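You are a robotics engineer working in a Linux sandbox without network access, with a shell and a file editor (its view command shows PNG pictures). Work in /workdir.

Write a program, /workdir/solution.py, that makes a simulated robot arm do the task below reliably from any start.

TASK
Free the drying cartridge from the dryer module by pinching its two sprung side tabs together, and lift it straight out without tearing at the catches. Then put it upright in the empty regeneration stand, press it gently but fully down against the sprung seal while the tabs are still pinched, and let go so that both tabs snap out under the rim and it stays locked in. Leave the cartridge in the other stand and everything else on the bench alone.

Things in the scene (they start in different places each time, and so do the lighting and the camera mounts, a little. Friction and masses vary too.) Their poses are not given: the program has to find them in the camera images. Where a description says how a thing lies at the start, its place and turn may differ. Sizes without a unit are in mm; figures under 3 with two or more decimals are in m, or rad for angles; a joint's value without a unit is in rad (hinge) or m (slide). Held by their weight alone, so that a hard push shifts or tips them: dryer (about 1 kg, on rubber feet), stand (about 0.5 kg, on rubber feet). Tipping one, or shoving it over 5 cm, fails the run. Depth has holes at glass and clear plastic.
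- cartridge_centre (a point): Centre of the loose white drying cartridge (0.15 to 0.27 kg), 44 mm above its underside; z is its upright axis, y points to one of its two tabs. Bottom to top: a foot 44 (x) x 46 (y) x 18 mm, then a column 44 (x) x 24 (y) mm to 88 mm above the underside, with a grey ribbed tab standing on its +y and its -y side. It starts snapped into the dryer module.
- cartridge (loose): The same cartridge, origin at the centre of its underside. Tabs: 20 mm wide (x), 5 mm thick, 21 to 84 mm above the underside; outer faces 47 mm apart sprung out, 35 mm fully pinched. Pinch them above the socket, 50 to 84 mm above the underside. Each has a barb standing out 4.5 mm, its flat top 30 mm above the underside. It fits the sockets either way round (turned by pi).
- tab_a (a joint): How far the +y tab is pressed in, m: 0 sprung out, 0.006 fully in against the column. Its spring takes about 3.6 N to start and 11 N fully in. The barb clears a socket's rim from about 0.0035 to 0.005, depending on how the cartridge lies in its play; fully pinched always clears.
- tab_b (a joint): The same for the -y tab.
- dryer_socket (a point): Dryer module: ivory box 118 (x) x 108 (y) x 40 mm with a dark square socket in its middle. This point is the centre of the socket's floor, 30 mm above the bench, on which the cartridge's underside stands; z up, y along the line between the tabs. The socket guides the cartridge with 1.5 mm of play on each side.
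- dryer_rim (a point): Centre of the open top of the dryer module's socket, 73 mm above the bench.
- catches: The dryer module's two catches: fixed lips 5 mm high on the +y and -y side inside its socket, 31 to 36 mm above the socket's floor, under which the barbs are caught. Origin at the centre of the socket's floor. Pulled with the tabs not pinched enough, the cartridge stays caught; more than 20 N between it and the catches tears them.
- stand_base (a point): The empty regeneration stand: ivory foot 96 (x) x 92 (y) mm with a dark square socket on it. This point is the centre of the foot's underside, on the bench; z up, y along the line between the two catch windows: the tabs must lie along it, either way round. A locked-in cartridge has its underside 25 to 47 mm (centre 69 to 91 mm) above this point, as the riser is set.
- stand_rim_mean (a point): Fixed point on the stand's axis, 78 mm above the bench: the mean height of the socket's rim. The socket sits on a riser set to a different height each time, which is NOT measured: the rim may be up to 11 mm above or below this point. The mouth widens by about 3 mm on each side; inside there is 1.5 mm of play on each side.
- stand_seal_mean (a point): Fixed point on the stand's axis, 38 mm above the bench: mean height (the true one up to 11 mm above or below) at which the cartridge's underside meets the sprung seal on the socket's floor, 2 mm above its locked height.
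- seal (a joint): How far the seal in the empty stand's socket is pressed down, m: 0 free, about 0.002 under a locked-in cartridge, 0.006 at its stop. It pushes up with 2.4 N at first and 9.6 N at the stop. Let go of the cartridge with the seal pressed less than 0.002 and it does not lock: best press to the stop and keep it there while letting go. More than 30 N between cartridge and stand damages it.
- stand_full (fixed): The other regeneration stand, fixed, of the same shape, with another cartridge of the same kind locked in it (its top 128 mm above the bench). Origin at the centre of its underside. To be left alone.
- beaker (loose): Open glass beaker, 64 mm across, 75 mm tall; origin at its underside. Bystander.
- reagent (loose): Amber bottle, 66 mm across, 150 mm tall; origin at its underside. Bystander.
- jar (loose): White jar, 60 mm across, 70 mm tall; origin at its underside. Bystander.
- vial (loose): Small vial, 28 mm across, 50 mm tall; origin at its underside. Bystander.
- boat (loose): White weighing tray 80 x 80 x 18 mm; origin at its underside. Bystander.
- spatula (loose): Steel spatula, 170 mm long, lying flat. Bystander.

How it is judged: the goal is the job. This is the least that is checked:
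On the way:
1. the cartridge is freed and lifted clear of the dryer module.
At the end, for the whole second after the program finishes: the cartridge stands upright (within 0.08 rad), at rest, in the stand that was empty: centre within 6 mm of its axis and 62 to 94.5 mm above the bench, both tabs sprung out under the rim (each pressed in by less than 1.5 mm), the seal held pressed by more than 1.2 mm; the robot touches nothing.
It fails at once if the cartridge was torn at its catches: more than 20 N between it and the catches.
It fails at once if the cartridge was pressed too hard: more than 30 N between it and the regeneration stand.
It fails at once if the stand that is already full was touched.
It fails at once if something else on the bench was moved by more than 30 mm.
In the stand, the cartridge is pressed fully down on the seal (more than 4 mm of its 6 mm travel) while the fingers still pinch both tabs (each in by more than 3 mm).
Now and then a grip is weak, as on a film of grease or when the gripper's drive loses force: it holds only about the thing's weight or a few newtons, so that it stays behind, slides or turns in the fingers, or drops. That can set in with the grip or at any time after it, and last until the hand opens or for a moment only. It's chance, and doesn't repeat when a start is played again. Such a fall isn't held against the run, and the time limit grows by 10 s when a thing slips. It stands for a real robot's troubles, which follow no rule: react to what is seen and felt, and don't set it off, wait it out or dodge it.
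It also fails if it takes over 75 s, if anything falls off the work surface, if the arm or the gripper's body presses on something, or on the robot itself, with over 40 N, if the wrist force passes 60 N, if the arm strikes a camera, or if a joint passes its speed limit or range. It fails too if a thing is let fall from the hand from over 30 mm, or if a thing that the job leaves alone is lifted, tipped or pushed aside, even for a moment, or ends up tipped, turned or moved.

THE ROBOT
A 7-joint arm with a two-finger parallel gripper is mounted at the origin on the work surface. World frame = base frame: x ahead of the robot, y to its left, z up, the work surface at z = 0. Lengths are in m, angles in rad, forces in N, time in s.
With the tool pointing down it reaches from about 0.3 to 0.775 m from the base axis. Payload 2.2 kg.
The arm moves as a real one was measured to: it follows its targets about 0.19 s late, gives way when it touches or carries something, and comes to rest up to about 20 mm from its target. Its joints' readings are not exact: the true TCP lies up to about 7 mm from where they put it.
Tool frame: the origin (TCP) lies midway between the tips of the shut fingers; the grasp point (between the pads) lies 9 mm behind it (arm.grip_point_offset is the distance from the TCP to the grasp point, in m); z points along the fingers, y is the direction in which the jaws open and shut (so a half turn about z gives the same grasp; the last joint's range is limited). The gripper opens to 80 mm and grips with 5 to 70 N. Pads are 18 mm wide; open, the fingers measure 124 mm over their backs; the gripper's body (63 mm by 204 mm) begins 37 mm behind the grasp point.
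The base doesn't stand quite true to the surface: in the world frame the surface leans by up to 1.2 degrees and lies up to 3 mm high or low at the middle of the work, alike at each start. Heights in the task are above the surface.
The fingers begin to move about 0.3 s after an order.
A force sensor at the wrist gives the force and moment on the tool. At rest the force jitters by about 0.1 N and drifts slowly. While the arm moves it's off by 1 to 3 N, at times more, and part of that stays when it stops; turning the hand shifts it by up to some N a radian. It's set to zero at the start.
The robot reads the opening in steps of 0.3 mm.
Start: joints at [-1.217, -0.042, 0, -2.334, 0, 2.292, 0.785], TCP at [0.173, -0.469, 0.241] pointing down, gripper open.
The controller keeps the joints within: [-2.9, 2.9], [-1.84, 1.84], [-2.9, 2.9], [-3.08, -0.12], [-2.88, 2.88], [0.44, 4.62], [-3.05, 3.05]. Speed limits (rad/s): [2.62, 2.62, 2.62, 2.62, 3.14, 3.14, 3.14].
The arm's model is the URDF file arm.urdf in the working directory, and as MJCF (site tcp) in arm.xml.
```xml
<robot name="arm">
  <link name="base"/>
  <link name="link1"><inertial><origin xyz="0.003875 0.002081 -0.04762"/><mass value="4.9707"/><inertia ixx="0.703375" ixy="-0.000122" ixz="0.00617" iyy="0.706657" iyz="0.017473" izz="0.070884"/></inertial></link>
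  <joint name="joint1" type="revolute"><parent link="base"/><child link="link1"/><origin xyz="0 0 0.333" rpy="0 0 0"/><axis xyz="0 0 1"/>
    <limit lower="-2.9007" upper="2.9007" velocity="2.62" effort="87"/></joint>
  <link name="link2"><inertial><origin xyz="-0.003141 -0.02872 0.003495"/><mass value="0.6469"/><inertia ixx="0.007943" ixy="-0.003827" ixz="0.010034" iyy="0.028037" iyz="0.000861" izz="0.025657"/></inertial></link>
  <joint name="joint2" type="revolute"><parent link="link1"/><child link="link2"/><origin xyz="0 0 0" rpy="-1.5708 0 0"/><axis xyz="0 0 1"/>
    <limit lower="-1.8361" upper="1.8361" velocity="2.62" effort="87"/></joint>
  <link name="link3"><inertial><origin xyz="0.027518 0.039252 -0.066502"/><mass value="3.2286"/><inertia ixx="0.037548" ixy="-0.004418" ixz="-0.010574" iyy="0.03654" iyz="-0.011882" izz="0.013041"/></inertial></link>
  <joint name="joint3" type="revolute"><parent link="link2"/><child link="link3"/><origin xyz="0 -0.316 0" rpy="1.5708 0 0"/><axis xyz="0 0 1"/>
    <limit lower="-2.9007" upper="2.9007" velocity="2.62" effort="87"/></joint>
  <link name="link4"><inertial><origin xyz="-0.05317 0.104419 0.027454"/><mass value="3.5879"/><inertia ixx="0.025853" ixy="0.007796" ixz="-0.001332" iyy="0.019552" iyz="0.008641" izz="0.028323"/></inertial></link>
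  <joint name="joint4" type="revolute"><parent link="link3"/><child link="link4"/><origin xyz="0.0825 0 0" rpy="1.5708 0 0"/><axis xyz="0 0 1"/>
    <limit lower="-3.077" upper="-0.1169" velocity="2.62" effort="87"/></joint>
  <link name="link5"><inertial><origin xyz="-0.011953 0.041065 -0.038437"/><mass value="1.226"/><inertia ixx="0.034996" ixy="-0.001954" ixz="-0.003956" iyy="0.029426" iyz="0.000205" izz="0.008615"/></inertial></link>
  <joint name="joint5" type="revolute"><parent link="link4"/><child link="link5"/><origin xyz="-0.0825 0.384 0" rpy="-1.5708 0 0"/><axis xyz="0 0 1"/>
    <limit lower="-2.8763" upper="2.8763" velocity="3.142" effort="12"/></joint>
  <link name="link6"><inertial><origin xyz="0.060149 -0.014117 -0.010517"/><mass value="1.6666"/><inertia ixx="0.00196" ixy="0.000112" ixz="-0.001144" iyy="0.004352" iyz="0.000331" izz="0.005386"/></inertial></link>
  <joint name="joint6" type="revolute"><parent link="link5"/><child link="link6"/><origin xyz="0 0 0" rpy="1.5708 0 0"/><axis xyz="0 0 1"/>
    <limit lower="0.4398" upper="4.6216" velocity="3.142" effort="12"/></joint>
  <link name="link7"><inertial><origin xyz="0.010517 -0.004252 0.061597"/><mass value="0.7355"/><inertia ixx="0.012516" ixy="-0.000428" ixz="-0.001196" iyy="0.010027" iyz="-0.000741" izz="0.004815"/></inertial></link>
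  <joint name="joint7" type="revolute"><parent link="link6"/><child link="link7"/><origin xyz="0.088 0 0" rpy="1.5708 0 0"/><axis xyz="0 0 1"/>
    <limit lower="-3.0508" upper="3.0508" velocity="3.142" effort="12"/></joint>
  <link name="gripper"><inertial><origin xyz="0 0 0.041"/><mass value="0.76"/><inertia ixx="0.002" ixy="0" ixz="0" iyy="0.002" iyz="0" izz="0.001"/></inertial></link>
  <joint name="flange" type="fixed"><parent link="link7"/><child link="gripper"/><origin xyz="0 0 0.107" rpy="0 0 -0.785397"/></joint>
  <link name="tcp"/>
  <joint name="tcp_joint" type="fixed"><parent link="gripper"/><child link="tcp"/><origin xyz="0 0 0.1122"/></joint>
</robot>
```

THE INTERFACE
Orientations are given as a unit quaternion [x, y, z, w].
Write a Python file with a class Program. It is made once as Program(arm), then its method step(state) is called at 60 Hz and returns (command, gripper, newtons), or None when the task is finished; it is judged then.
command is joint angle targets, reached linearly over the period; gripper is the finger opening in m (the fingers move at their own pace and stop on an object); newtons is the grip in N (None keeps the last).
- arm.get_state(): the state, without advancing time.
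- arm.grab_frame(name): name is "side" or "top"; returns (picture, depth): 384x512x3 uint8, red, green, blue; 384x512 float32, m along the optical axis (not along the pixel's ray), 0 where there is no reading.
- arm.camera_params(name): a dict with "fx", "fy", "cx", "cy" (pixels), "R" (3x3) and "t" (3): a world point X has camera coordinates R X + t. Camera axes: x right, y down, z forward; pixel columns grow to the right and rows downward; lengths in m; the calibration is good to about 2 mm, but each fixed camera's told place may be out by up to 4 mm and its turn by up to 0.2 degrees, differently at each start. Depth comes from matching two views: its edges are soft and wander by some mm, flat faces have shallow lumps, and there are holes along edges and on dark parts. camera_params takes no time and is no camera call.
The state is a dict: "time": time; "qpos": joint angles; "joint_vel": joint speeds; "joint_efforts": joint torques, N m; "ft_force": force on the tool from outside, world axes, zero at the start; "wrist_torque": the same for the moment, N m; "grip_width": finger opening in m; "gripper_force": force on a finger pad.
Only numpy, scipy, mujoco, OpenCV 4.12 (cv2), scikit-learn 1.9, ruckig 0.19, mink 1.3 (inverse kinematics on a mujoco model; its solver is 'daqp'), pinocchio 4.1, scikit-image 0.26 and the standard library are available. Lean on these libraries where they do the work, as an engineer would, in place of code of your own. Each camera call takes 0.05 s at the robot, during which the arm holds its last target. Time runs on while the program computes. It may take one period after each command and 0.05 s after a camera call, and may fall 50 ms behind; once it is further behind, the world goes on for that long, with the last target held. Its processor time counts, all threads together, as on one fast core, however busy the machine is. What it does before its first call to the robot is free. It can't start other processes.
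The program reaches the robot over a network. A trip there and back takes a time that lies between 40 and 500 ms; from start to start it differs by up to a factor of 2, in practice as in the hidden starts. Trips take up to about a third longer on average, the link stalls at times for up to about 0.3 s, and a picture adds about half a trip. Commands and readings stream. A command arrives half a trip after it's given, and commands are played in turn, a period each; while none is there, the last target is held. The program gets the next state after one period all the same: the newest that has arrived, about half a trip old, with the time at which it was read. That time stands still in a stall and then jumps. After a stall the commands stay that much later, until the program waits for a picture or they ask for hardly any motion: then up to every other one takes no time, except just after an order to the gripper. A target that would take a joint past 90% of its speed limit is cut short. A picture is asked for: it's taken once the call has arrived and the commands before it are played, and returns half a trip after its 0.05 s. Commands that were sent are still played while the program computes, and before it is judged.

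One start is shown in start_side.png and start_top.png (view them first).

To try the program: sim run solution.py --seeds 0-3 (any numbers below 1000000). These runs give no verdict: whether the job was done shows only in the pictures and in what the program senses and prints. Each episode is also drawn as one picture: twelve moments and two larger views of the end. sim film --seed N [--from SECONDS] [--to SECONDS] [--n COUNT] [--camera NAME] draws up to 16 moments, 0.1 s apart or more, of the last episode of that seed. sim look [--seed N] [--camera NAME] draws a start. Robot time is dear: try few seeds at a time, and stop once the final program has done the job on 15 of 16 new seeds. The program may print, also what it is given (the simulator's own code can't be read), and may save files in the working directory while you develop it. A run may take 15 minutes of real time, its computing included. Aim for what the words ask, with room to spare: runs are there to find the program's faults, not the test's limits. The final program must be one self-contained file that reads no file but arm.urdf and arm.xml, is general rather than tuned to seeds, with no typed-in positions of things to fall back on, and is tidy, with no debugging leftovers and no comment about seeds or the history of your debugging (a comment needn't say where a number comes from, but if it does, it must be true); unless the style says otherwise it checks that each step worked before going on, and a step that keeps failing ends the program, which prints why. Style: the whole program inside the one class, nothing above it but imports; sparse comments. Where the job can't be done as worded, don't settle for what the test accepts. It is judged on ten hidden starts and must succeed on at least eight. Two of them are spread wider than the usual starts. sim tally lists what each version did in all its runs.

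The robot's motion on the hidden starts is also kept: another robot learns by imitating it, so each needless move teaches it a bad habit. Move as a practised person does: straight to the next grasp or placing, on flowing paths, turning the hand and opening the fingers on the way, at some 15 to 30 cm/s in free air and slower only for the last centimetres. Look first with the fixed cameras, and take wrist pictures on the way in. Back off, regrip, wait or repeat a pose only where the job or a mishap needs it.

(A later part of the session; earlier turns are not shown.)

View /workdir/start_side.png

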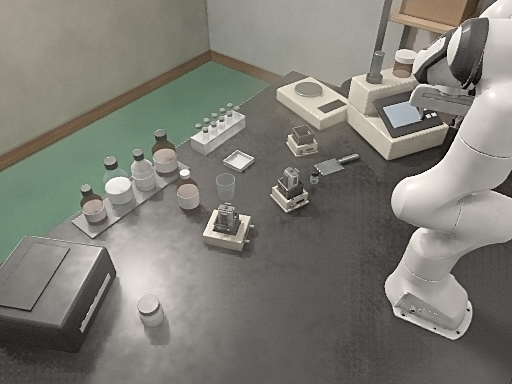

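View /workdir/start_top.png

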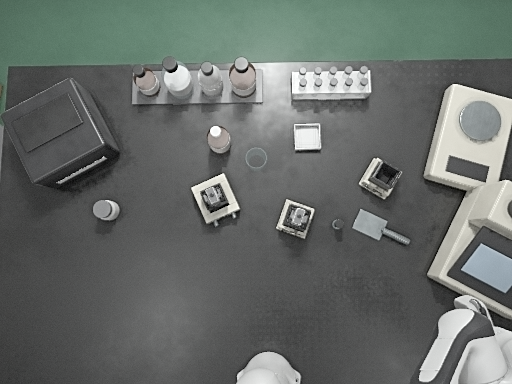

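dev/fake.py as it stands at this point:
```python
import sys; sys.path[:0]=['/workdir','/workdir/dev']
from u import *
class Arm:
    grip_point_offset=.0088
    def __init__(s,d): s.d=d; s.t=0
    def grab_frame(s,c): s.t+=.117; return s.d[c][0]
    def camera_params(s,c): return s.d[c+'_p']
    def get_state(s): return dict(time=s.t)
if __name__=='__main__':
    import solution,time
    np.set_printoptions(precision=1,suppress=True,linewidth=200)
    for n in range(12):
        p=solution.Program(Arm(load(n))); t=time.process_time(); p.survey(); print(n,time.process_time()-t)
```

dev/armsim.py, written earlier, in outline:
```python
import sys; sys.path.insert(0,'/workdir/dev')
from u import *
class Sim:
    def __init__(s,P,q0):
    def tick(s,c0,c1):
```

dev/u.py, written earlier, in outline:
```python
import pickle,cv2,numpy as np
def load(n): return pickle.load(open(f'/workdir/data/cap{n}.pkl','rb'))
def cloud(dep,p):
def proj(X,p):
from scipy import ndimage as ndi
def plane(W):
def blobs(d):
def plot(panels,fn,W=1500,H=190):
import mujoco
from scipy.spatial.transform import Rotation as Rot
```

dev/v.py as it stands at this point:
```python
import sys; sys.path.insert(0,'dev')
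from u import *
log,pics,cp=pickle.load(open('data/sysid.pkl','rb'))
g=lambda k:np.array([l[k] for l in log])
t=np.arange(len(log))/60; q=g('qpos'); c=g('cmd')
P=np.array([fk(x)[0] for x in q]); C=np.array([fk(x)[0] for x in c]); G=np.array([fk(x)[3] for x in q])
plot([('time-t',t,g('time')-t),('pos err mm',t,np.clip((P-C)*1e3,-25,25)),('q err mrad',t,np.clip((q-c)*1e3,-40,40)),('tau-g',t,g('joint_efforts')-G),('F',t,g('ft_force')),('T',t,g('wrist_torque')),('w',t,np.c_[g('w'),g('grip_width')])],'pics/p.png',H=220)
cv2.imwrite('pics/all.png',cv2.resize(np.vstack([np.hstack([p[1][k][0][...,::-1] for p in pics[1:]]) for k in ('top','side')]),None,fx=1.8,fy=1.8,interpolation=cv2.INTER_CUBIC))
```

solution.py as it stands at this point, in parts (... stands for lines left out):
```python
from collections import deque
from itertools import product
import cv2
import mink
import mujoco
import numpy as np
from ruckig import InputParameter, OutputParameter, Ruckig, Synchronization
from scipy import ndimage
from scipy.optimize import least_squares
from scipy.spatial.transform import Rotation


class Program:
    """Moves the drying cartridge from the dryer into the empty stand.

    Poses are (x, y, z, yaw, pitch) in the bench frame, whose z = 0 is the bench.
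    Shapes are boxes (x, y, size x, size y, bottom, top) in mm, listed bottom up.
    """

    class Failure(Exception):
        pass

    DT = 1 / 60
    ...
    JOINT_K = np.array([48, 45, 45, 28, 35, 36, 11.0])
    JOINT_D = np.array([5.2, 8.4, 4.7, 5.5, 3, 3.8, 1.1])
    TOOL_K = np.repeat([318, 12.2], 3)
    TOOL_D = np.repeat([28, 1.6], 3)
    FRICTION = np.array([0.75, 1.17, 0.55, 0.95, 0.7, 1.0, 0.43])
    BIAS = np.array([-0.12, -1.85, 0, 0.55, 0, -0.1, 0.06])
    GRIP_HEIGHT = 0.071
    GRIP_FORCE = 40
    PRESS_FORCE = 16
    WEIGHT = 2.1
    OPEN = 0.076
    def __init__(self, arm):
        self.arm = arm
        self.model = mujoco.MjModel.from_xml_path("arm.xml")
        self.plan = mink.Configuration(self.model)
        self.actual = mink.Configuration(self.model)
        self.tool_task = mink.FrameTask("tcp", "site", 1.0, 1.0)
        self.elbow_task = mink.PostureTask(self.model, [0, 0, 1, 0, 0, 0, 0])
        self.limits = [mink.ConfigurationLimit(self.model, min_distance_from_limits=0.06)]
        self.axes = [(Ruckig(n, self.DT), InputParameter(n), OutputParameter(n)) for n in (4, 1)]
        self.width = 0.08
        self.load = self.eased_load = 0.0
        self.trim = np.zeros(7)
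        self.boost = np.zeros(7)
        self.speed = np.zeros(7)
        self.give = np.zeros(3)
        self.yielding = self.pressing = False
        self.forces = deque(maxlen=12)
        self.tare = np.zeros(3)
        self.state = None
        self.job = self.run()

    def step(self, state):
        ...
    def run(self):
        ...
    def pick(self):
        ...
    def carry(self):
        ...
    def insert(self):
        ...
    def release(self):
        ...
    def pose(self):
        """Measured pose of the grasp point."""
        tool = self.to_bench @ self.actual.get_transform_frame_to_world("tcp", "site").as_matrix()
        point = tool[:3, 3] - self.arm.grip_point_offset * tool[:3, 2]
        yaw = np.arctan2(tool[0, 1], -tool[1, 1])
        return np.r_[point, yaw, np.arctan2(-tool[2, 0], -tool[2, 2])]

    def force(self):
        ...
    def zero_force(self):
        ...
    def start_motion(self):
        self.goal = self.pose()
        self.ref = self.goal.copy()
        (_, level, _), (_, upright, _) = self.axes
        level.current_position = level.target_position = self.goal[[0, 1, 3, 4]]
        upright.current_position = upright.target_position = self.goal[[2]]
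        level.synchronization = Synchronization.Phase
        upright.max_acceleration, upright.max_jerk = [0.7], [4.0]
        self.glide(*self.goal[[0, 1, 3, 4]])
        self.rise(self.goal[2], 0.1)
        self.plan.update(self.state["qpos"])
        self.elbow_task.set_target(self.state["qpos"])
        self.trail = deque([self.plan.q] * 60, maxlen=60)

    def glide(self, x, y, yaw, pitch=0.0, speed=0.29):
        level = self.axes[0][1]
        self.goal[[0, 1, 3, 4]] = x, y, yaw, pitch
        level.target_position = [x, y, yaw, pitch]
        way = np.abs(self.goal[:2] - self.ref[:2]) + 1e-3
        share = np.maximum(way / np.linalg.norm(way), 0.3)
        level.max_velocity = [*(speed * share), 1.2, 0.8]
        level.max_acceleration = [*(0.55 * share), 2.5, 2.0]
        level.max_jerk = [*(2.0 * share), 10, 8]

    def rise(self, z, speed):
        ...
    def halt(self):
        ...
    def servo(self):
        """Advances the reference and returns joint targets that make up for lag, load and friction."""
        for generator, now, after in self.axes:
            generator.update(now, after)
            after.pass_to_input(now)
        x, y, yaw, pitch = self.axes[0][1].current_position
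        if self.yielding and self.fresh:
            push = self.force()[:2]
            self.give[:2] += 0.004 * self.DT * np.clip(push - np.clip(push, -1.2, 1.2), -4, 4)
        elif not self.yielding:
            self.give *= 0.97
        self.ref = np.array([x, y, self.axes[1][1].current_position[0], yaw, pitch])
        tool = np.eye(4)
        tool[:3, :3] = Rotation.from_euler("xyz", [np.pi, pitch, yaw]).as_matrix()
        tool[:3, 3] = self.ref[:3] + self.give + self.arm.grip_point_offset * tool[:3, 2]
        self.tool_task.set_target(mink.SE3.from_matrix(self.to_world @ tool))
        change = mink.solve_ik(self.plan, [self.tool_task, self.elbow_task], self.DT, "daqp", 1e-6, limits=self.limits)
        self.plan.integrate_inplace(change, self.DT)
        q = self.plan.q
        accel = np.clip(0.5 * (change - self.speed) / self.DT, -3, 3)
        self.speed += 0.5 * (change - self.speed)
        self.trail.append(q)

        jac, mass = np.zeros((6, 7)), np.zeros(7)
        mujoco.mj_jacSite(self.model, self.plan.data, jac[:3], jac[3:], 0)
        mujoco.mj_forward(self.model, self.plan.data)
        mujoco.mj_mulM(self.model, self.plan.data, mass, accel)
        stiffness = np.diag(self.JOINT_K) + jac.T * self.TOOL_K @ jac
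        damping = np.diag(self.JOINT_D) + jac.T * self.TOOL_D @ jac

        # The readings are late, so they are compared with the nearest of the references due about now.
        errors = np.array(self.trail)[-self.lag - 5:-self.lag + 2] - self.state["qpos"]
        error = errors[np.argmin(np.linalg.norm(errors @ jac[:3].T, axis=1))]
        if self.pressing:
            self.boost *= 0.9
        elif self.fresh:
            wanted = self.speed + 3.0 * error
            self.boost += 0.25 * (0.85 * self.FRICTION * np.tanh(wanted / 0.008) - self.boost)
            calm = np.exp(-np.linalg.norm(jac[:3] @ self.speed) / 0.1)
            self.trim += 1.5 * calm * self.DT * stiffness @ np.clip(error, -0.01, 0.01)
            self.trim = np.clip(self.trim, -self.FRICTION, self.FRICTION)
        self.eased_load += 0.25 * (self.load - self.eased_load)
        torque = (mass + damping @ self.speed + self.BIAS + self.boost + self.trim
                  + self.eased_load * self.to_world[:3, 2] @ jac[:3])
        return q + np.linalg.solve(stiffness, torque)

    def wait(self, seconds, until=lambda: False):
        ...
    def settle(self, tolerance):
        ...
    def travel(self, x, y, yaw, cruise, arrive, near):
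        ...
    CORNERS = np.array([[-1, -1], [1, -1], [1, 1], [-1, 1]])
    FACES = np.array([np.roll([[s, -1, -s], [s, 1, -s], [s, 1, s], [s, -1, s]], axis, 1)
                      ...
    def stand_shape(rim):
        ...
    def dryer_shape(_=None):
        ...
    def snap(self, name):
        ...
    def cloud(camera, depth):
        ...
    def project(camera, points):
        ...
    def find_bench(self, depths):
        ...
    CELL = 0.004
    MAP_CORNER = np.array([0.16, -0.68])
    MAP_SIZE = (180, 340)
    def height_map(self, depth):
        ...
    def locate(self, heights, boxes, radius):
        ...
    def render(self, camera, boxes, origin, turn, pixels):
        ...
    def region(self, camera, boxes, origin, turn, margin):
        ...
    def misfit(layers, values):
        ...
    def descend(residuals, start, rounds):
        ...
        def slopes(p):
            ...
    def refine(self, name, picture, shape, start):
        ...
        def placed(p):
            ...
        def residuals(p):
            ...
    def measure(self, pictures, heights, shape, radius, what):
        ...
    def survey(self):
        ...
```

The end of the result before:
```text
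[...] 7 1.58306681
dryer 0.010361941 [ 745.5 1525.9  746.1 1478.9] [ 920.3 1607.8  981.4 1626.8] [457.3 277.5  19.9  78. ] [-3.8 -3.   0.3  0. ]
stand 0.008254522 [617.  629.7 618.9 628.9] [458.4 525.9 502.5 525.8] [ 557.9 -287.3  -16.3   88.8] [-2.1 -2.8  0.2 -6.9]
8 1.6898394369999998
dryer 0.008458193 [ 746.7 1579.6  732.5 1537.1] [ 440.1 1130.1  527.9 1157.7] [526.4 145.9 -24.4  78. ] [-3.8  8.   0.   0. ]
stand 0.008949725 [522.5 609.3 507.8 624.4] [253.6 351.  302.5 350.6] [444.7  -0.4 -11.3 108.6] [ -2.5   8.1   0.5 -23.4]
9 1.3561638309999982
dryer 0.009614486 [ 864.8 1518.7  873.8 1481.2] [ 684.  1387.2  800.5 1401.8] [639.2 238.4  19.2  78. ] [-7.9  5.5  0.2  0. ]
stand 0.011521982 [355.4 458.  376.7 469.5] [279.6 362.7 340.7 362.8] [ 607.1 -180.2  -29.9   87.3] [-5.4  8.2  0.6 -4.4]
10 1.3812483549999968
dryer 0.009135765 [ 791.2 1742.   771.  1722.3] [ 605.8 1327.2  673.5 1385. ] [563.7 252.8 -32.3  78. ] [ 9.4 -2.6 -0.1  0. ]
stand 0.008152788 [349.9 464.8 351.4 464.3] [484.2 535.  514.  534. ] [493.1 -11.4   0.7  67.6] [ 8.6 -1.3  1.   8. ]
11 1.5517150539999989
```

```bash
cd /workdir; cat > dev/loc.py <<'E'
from fake import *
from armsim import Sim,P0
import solution,io,contextlib
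np.set_printoptions(precision=1,suppress=True,linewidth=200)
PF=np.load('data/P.npy'); cache={}
def episode(n,P,lag,pl=False):
    p=solution.Program(Arm(load(n))); q0=np.array([-1.217,-.035,0,-2.334,0,2.292,.785]); s=Sim(P,q0)
    if n not in cache:
        a=set(vars(p))
        with contextlib.redirect_stdout(io.StringIO()): p.survey()
        cache[n]={k:v for k,v in vars(p).items() if k not in a}
    marks={}
    def job():
        vars(p).update(cache[n]); p.lag=8; p.start_motion(); x,y,yaw=p.dryer
        yield from p.travel(x,y,yaw,.185,.15,.02); p.rise(.101,.12); yield from p.settle(.0015); marks['g']=len(L)
        yield from p.wait(.8); marks['l0']=len(L); p.load=2.1; s.F[2]=-2.5; p.rise(.2,.05); yield from p.wait(2,lambda:p.pose()[2]>.109); p.rise(.25,.15); yield from p.wait(2,lambda:p.pose()[2]>.141); marks['l1']=len(L)
        x,y,yaw=p.stand; yield from p.travel(x,y,yaw,.226,.165,.05); yield from p.settle(.001); marks['h']=len(L)
        yield from p.wait(.3); p.glide(x+.003,y-.003,yaw); yield from p.settle(.001); marks['i0']=len(L); p.rise(.105,.035); yield from p.wait(1.8); marks['i1']=len(L)
    p.job=job(); C=[q0]*(lag+1); L=[]
    for i in range(2000):
        r=p.step(dict(time=i/60,qpos=s.d.qpos.copy(),ft_force=np.zeros(3),grip_width=.08))
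        if r is None: break
        C.append(r[0]); s.tick(C[i],C[i+1]); L.append(np.r_[p.pose(),p.ref,p.goal,r[0]-p.plan.q])
    L=np.array(L); E=(L[:,:5]-L[:,5:10])*1e3; m=marks
    print(n,lag,'t',np.array(list(m.values()))/60,'grasp',E[m['g']],'lift',abs(E[m['l0']:m['l1'],:2]).max(0),'hover',E[m['h']],'ins',abs(E[m['i0']:m['i1']]).max(0)[[0,1,3,4]])
    if pl:
        t=np.arange(len(L))/60; E=(L[lag:,:5]-L[:-lag,5:10])*1e3
        plot([('z',t,L[:,[2,7]]),('speed',t[1:],np.linalg.norm(np.diff(L[:,:3],axis=0),axis=1)*60),('err',t[lag:],np.clip(E[:,:3],-8,8)),('ang',t[lag:],E[:,3:]),('cmd-q',t,L[:,15:])],'pics/p.png',H=240)
rng=np.random.default_rng(0)
for n in range(6):
    for lag in (7,11):
        P=(PF if lag==7 else (P0+PF)/2).copy()
        if n>1: P[18:25]*=rng.uniform(.75,1.25,7); P[25:32]+=rng.normal(0,1,7)*[.1,.3,.1,.2,.05,.05,.03]
        episode(n,P,lag,n==0 and lag==7)
E
export OMP_NUM_THREADS=1 OPENBLAS_NUM_THREADS=1; time python dev/loc.py
```

View /workdir/pics/p.png

```text
0 7 t [ 4.2  5.   5.8  9.2 10.6 12.4] grasp [ 0.1 -0.9  0.7  0.6 -0.8] lift [0.8 0.9] hover [ 0.8  1.   0.3 -2.1 -0.8] ins [1.6 0.6 1.6 5.2]
0 11 t [ 4.3  5.1  6.   9.3 10.6 12.4] grasp [ 0.  -0.6  0.9  0.1  0.1] lift [0.8 0.8] hover [ 0.5  0.9 -0.9 -1.5  2.2] ins [1.2 0.6 2.4 3.5]
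1 7 t [ 4.4  5.2  6.   9.1 10.3 12.1] grasp [ 0.3 -1.   0.7 -2.5  1.1] lift [0.6 0.7] hover [ 0.4  1.   0.2  2.3 -2.3] ins [1.5 0.7 4.6 4.1]
1 11 t [ 4.5  5.3  6.2  9.3 10.7 12.5] grasp [ 0.2 -0.6  0.8 -2.9  3.1] lift [0.7 1. ] hover [ 0.1  1.1 -0.6  2.3 -0. ] ins [1.2 0.7 4.1 4.3]
2 7 t [ 4.1  4.9  5.7  8.2  9.1 10.9] grasp [-1.3  0.4 -0.5  1.   4.1] lift [2.  0.8] hover [-0.7 -0.1 -0.2 -1.9  0. ] ins [1.  0.8 2.9 7.3]
2 11 t [ 4.   4.8  5.7  8.3  9.6 11.4] grasp [0.1 0.8 0.8 3.9 2.9] lift [1.6 0.9] hover [ 0.3 -0.2  0.2 -4.7  2.3] ins [1.1 1.2 1.8 3.2]
3 7 t [ 3.8  4.6  5.4  8.   9.3 11.1] grasp [-0.5 -0.5  0.8  1.   1.5] lift [1.6 0.6] hover [-0.1  0.9 -1.1 -2.9  0.2] ins [1.3 1.  3.1 6.7]
3 11 t [ 3.9  4.7  5.6  7.5  8.8 10.6] grasp [ 0.7  0.5  0.6 -0.3  2.9] lift [1.9 0.6] hover [-0.3  0.4  0.5  2.6  2.2] ins [1.9 0.6 1.8 4. ]
4 7 t [ 3.9  4.7  5.5  8.2  9.6 11.4] grasp [-0.4 -0.3  0.8  3.2 -1.8] lift [0.9 0.4] hover [-0.1  0.5 -0.2 -1.9 -0.5] ins [0.4 0.6 0.8 1.5]
4 11 t [ 4.   4.8  5.7  8.6  9.9 11.7] grasp [ 0.5 -0.3  0.7  3.7  0.6] lift [1.3 0.7] hover [  0.8   1.    0.5 -10.    1.6] ins [1.4 1.2 2.1 3.1]
5 7 t [ 4.5  5.2  6.1  8.4  9.7 11.5] grasp [-0.2  0.3  1.2  1.1  0.4] lift [1.5 1.4] hover [-0.9  0.1  0.7 -6.2  0.1] ins [1.7 0.6 1.9 5.3]
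5 11 t [ 4.5  5.3  6.3  9.4 10.5 12.3] grasp [-1.1 -1.2  1.  -1.5  2.7] lift [2.2 1. ] hover [-0.3  1.1  0.1  1.4 -0.1] ins [0.6 0.8 5.  4.9]

real	0m25.249s
user	0m23.345s
sys	0m0.290s
```

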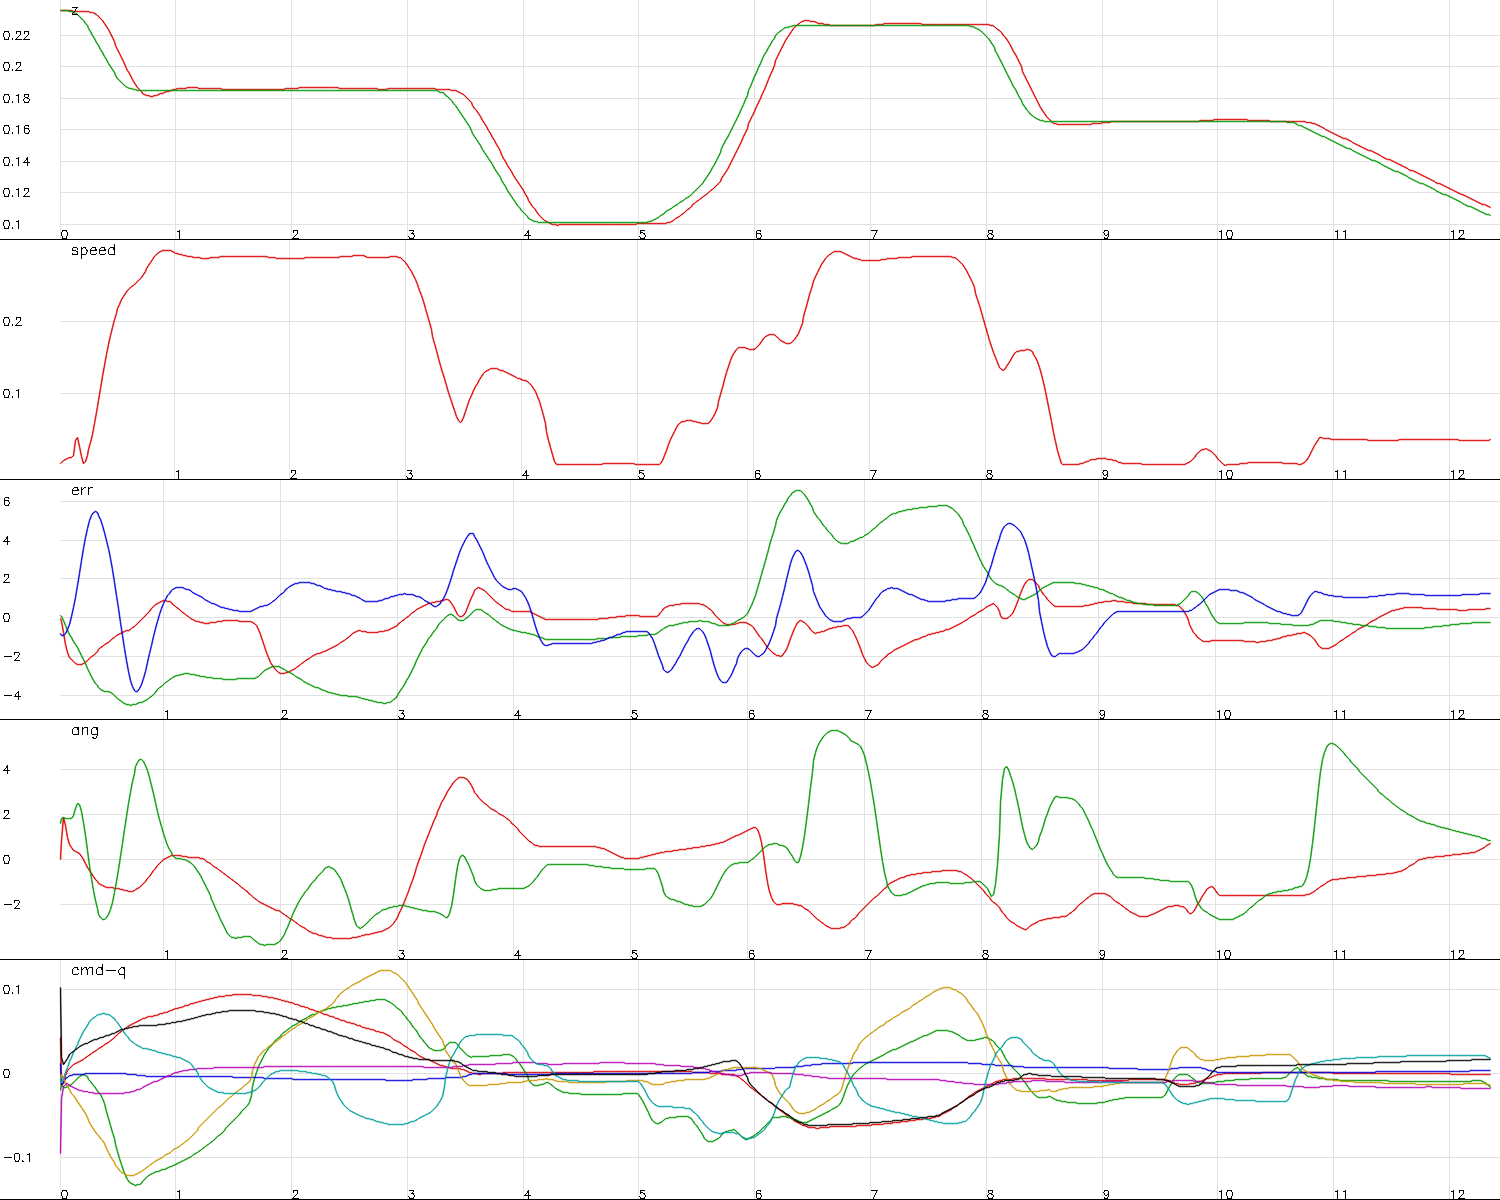

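```bash
cd /workdir; python - <<'E'
s=open('solution.py').read()
s=s.replace("Poses are (x, y, z, yaw, pitch)","Poses are (x, y, z, yaw, pitch, roll)")
s=s.replace("for n in (4, 1)","for n in (5, 1)")
s=s.replace("""        yaw = np.arctan2(tool[0, 1], -tool[1, 1])
        return np.r_[point, yaw, np.arctan2(-tool[2, 0], -tool[2, 2])]""","""        return np.r_[point, Rotation.from_matrix(tool[:3, :3] * (1, -1, -1)).as_euler("ZYX")]""")
s=s.replace("level.target_position = self.goal[[0, 1, 3, 4]]","level.target_position = np.delete(self.goal, 2)")
s=s.replace("self.goal[[0, 1, 3, 4]] = x, y, yaw, pitch\n        level.target_position = [x, y, yaw, pitch]","self.goal[[0, 1, 3, 4, 5]] = level.target_position = x, y, yaw, pitch, 0.0")
s=s.replace("1.2, 0.8]","1.2, 0.8, 0.8]").replace("2.5, 2.0]","2.5, 2.0, 2.0]").replace("10, 8]","10, 8, 8]")
s=s.replace("        x, y, yaw, pitch = self.axes[0][1].current_position\n","")
s=s.replace("np.array([x, y, self.axes[1][1].current_position[0], yaw, pitch])","np.insert(self.axes[0][1].current_position, 2, self.axes[1][1].current_position)")
s=s.replace('Rotation.from_euler("xyz", [np.pi, pitch, yaw]).as_matrix()','Rotation.from_euler("ZYX", self.ref[3:]).as_matrix() * (1, -1, -1)')
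open('solution.py','w').write(s)
E
cat > dev/rec.py <<'E'
import sys, pickle, glob, numpy as np
sys.path.insert(0,'/workdir')
import solution
class Tap:
    def __init__(s,arm,o): s.a=arm; s.o=o; s.grip_point_offset=arm.grip_point_offset
    def get_state(s): return s.a.get_state()
    def camera_params(s,c): return s.a.camera_params(c)
    def grab_frame(s,c):
        f=s.a.grab_frame(c); s.o.pics.append((len(s.o.log),c,f,s.a.get_state())); return f
class Program(solution.Program):
    def __init__(s,arm):
        s.log=[]; s.pics=[]; np.set_printoptions(precision=4,suppress=True,linewidth=200); super().__init__(Tap(arm,s))
    def step(s,st):
        try: r=super().step(st)
        except Exception:
            import traceback; traceback.print_exc(file=sys.stdout); r=None
        if r is None:
            n=len(glob.glob('/workdir/data/run*.pkl')); print('log',n)
            keep={k:v for k,v in vars(s).items() if isinstance(v,(np.ndarray,float,int,dict))}
            pickle.dump((s.log,s.pics,{c:s.arm.camera_params(c) for c in ('top','side')},keep),open(f'/workdir/data/run{n}.pkl','wb'))
        else: s.log.append(dict(st,cmd=r[0],w=r[1],pose=s.pose(),ref=s.ref.copy(),give=s.give.copy(),F=s.force(),load=s.eased_load,trim=s.trim.copy(),qref=s.plan.q))
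        return r
E
cat > dev/pl.py <<'E'
import sys; sys.path.insert(0,'dev')
from u import *
log,pics,cp,keep=pickle.load(open(f'data/run{sys.argv[1]}.pkl','rb'))
a,b=(float(sys.argv[2]),float(sys.argv[3])) if len(sys.argv)>2 else (0,99)
g=lambda k:np.array([l[k] for l in log]); t=g('time'); m=(t>=a)&(t<=b); m[0]=False
P=g('pose'); R=g('ref'); E=(P-R[np.maximum(np.arange(len(R))-keep['lag'],0)])*1e3
sp=np.r_[0,np.linalg.norm(np.diff(P[:,:3],axis=0),axis=1)*60]
plot([(n,t[m],y[m]) for n,y in [('z',np.c_[P[:,2],R[:,2]]*1e3),('speed',np.clip(sp,0,.4)),('err mm, give',np.c_[np.clip(E[:,:3],-8,8),g('give')[:,:2]*1e3]),('ang err',np.clip(E[:,3:],-40,40)),('F, load',np.c_[g('F'),g('load')]),('T',g('wrist_torque')),('w',np.c_[g('w'),g('grip_width')]*1e3),('gf',g('gripper_force'))]],'pics/p.png',H=200)
E
sim run dev/rec.py --seeds 0 && python dev/pl.py 0
```

View /workdir/pics/p.png

```text
seed 0: ran (12.74 s, 0.43 s of it while the program computed)
  peaks (forces smoothed over 0.04 s; joint_speed as a share of its limit): {'wrist_N': 4.25, 'joint_speed': 0.32}
  printed:
    dryer 0.008101681 [1138.1006 1876.6273 1124.1015 1862.8057] [ 670.8441 1640.6556  758.4406 1716.2855] [488.995  266.1575 -33.5393  78.    ] [-8.3248  1.1234  0.251   0.    ]
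    stand 0.008311568 [386.6792 486.0969 402.9693 500.804 ] [242.9982 333.1576 309.5075 332.3554] [ 603.215  -224.7614  -34.0655   87.1536] [-8.2538  2.8223 -0.0249 -7.9349]
    contact 0.08038229650582746 0.07921867117400282
    Stopped: rim
    log 0
seed 0 drawn, picture: /workdir/pics/film_14_0.png
1 run
```

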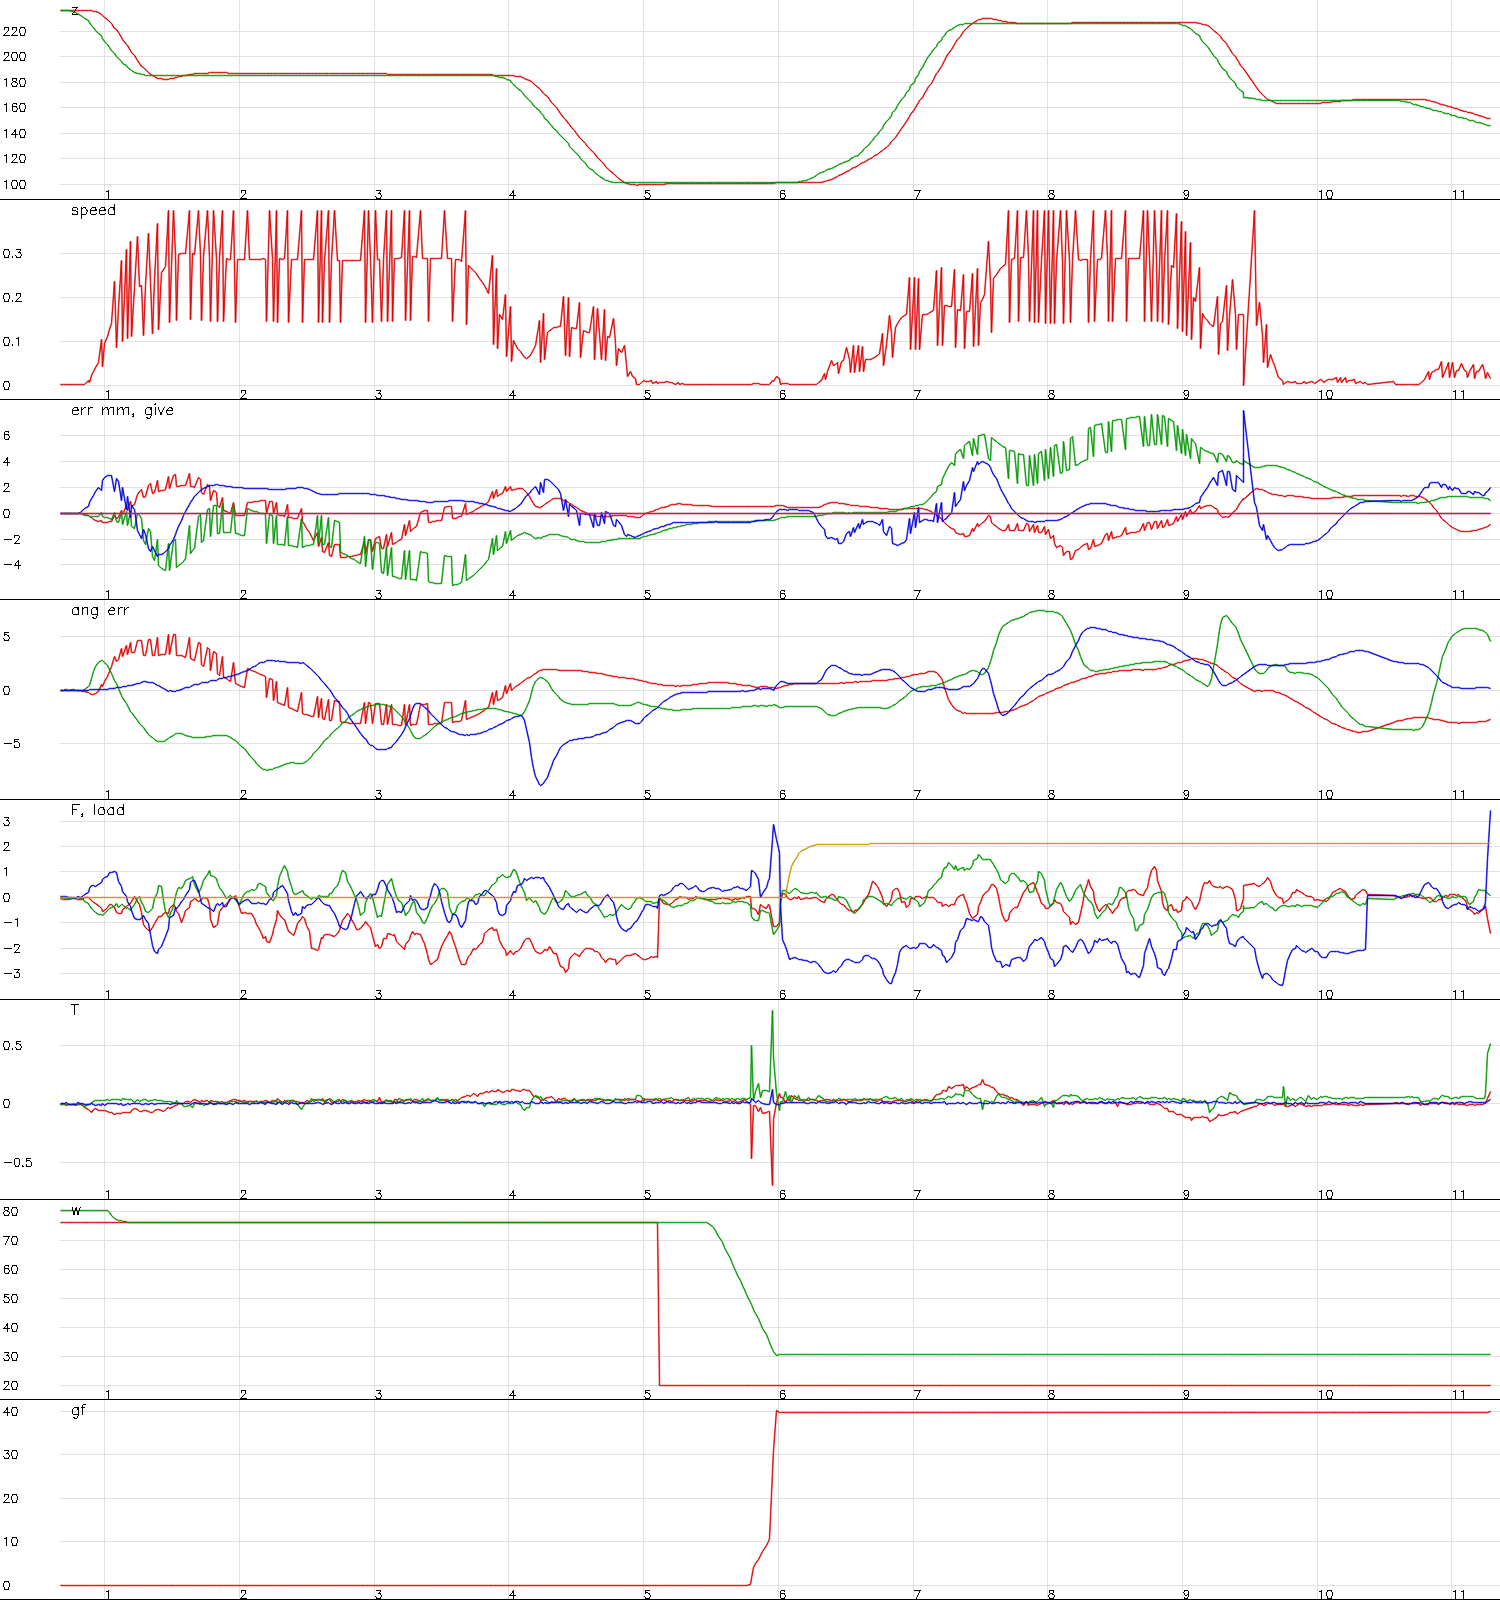

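```bash
cd /workdir; cat > dev/v.py <<'E'
import sys; sys.path.insert(0,'dev')
from u import *
log,pics,cp,keep=pickle.load(open(f'data/run{sys.argv[1]}.pkl','rb'))
u,v=proj([*keep['stand'][:2],.11],keep['cameras']['side']).astype(int); T=[];Z=[]
for i,c,f,st in pics:
    if c=='side':
        T.append(f[0][v-45:v+45,u-32:u+32,::-1]); z=cv2.applyColorMap(np.clip((cloud(f[1],keep['cameras']['side'])[...,2]+.01)/.22*255,0,255).astype(np.uint8),cv2.COLORMAP_TURBO); z[f[1]==0]=0; Z.append(z[v-45:v+45,u-32:u+32])
cv2.imwrite('pics/all.png',cv2.resize(np.vstack([np.hstack(T),np.hstack(Z)]),None,fx=7,fy=7,interpolation=cv2.INTER_CUBIC))
for l in log:
    if 5.7<l['time']<6.1: print(round(l['time'],3),l['grip_width'],l['gripper_force'],l['ft_force'].round(1))
E
python dev/v.py 0
```

View /workdir/pics/all.png

View /workdir/pics/film_14_0.png

```text
5.717 0.056196 0.0 [-2.4 -0.2 -0.3]
5.733 0.054432 0.0 [-2.3 -0.4  0.2]
5.75 0.05292 0.0 [-2.4 -0.4 -0.2]
5.767 0.051156 0.0 [-2.4 -0.4 -0.3]
5.792 0.048636 0.2061361586675048 [-2.4 -0.7  0.3]
5.8 0.04788 1.5048330277204514 [-4.1 -2.2  2.7]
5.817 0.046116 4.115159958600998 [-2.5 -0.9 -0.4]
5.833 0.044604 5.033644884824753 [-2.6 -0.5 -0.6]
5.85 0.04284 5.957582071423531 [-3.2 -0.8 -0.7]
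5.867 0.041328 6.886584833264351 [-2.5 -0.5 -0. ]
5.883 0.039564 7.816774249076843 [-2.9 -0.9  0.2]
5.908 0.037296 9.213458597660065 [-2.8 -0.8  0.3]
5.925 0.035532 10.141476094722748 [-2.6 -0.8  0.4]
5.933 0.034776 10.667932480573654 [-2.6 -0.6  0.3]
5.958 0.032256 25.87893501261245 [-5.4 -3.4  6.4]
5.967 0.0315 30.916875838302076 [-3.6 -1.6  2.7]
5.983 0.03024 40.37506063654831 [-2.6 -0.3 -2. ]
6.008 0.030492 39.77697437512319 [-1.9  0.3 -1.7]
6.017 0.030492 39.78269473794171 [-2.4  0.3 -2. ]
6.033 0.030492 39.7799838741966 [-2.2  0.1 -2.7]
6.05 0.030492 39.78017045971228 [-2.8 -0.2 -2.9]
6.067 0.030492 39.77968156328558 [-2.4  0.1 -2.8]
6.083 0.030492 39.78033653624891 [-2.6  0.1 -3. ]
```

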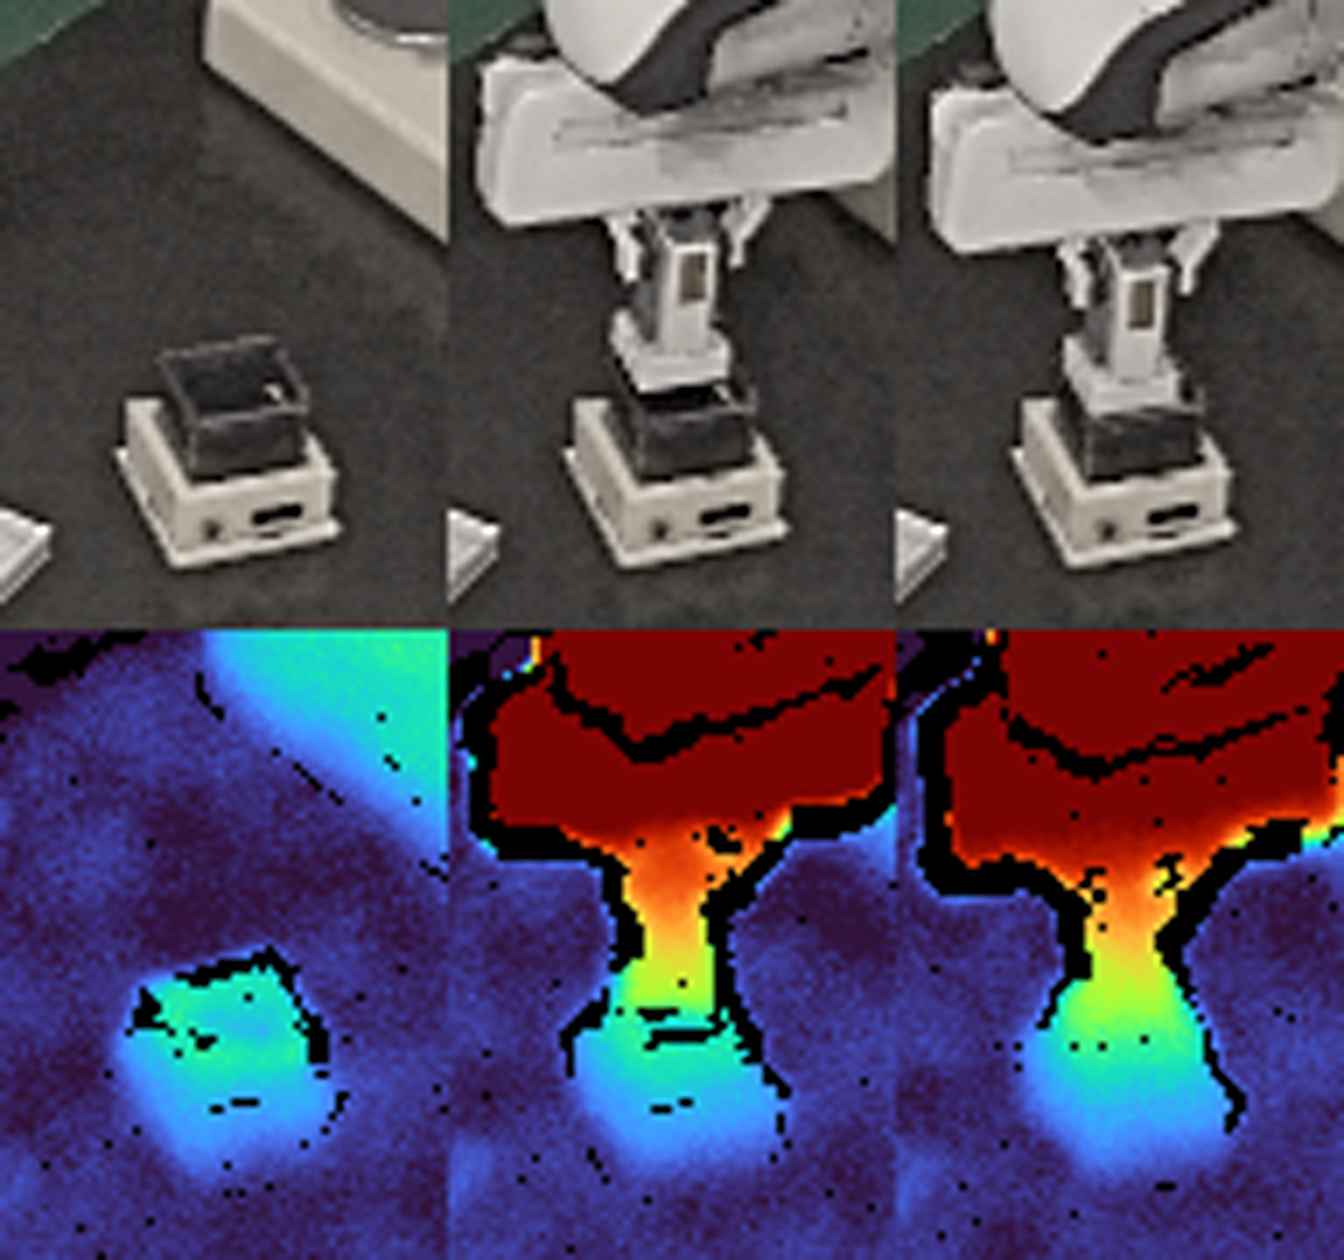

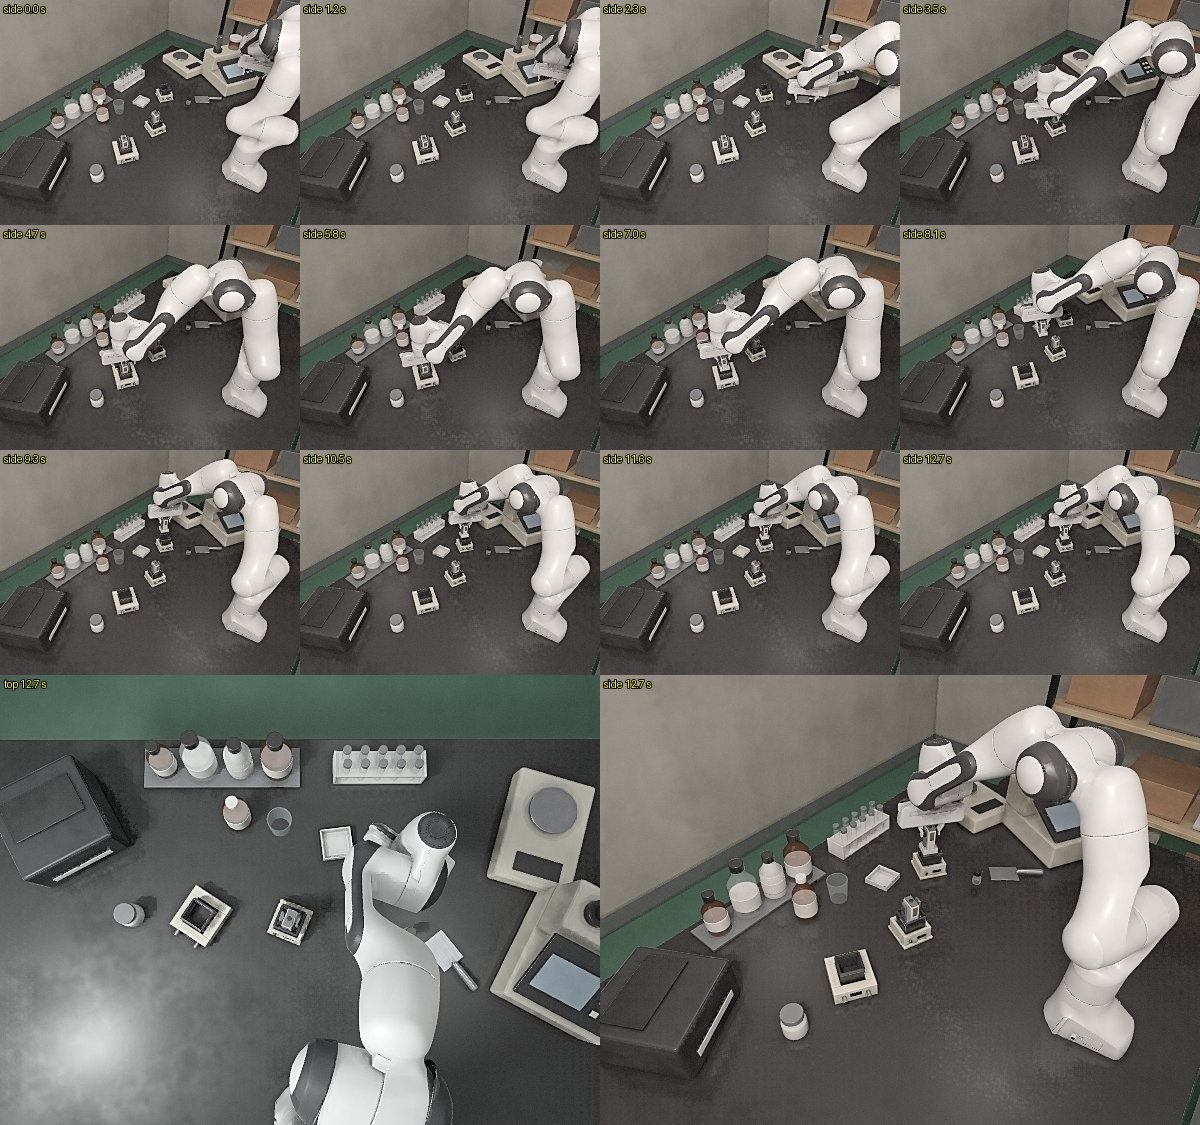

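```bash
cd /workdir; cat > dev/held.py <<'E'
from fake import *
import solution,glob
np.set_printoptions(precision=1,suppress=True,linewidth=200)
p=solution.Program(Arm(None))
def shape(s,eye):
    k=1 if eye[1]>0 else -1; j=1 if eye[0]>0 else -1
    return [(0,0,s[0],s[1],0,s[2]),(0,-k*25,20,s[7],62,115),(0,-15*k,20,5,21,84),(0,0,s[3],24,s[2],88),(j*s[3]/2,0,0,s[4],s[5],s[6]),(0,15*k,20,5,21,84),(0,k*25,20,s[7],62,115)]
S=np.array([44,46,18,44,13,50,78,16.]); T=[]
for n in map(int,sys.argv[1:]):
    log,pics,cp,keep=pickle.load(open(f'data/run{n}.pkl','rb')); vars(p).update(keep); cam=p.cameras['side']
    for i,c,f,st in pics[2:4]:
        pic=cv2.GaussianBlur(f[0].astype(np.float32).mean(axis=2),(0,0),.6); p.actual.update(st['qpos']); P=p.pose()
        R=Rot.from_euler('ZYX',P[3:]).as_matrix(); o=P[:3]-R[:,2]*p.held; eye=R.T@(-cam['t']@cam['R']-o)
        mask=p.region(cam,[(0,0,44,46,0,18),(0,0,44,24,0,60)],o,R,5); px=np.float32(np.argwhere(mask)[:,::-1]); sc=np.percentile(pic[mask],92); val=pic[mask]/sc; bg=p.backdrop[mask]/sc
        def lay(x):
            L=p.render(cam,shape(S,eye),o+np.r_[x[:2],0]/1e3,R@Rot.from_euler('ZY',x[2:],degrees=True).as_matrix(),px); return np.vstack([L,L[0]*bg])
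        res=lambda x:np.r_[p.misfit(lay(x),val),x[2]*1.,x[3]*.5]
        x=min(([a,b,0,0] for a in range(-10,11,5) for b in range(-10,11,5)),key=lambda x:np.sum(res(np.array(x,float))**2))
        x=p.descend(res,np.array(x,float),10); print(n,x,'rel stand',(o[:2]-p.stand_seen[:2])*1e3+x[:2],np.sum(res(x)**2),len(val))
        L=lay(x); u,v=(px-px.min(0)).astype(int).T; im=np.zeros((3,50,40)); r=p.misfit(L,val); r=np.sign(r)*np.sqrt(np.expm1(r**2))*.12
        im[0,v,u]=val; im[1,v,u]=val-r; im[2,v,u]=.5+2*r; T.append(np.vstack(im))
cv2.imwrite('pics/all.png',cv2.resize(np.clip(np.hstack(T)*220,0,255).astype(np.uint8),None,fx=5,fy=5,interpolation=cv2.INTER_CUBIC))
E
python dev/held.py 0
```

View /workdir/pics/all.png

```text
0 [-4.6  8.6  0.4  0.3] rel stand [2.9 7.4] 389.39935448737253 824
0 [-4.3  8.   0.2 -0.1] rel stand [0.5 6.9] 358.0794173516843 814
```

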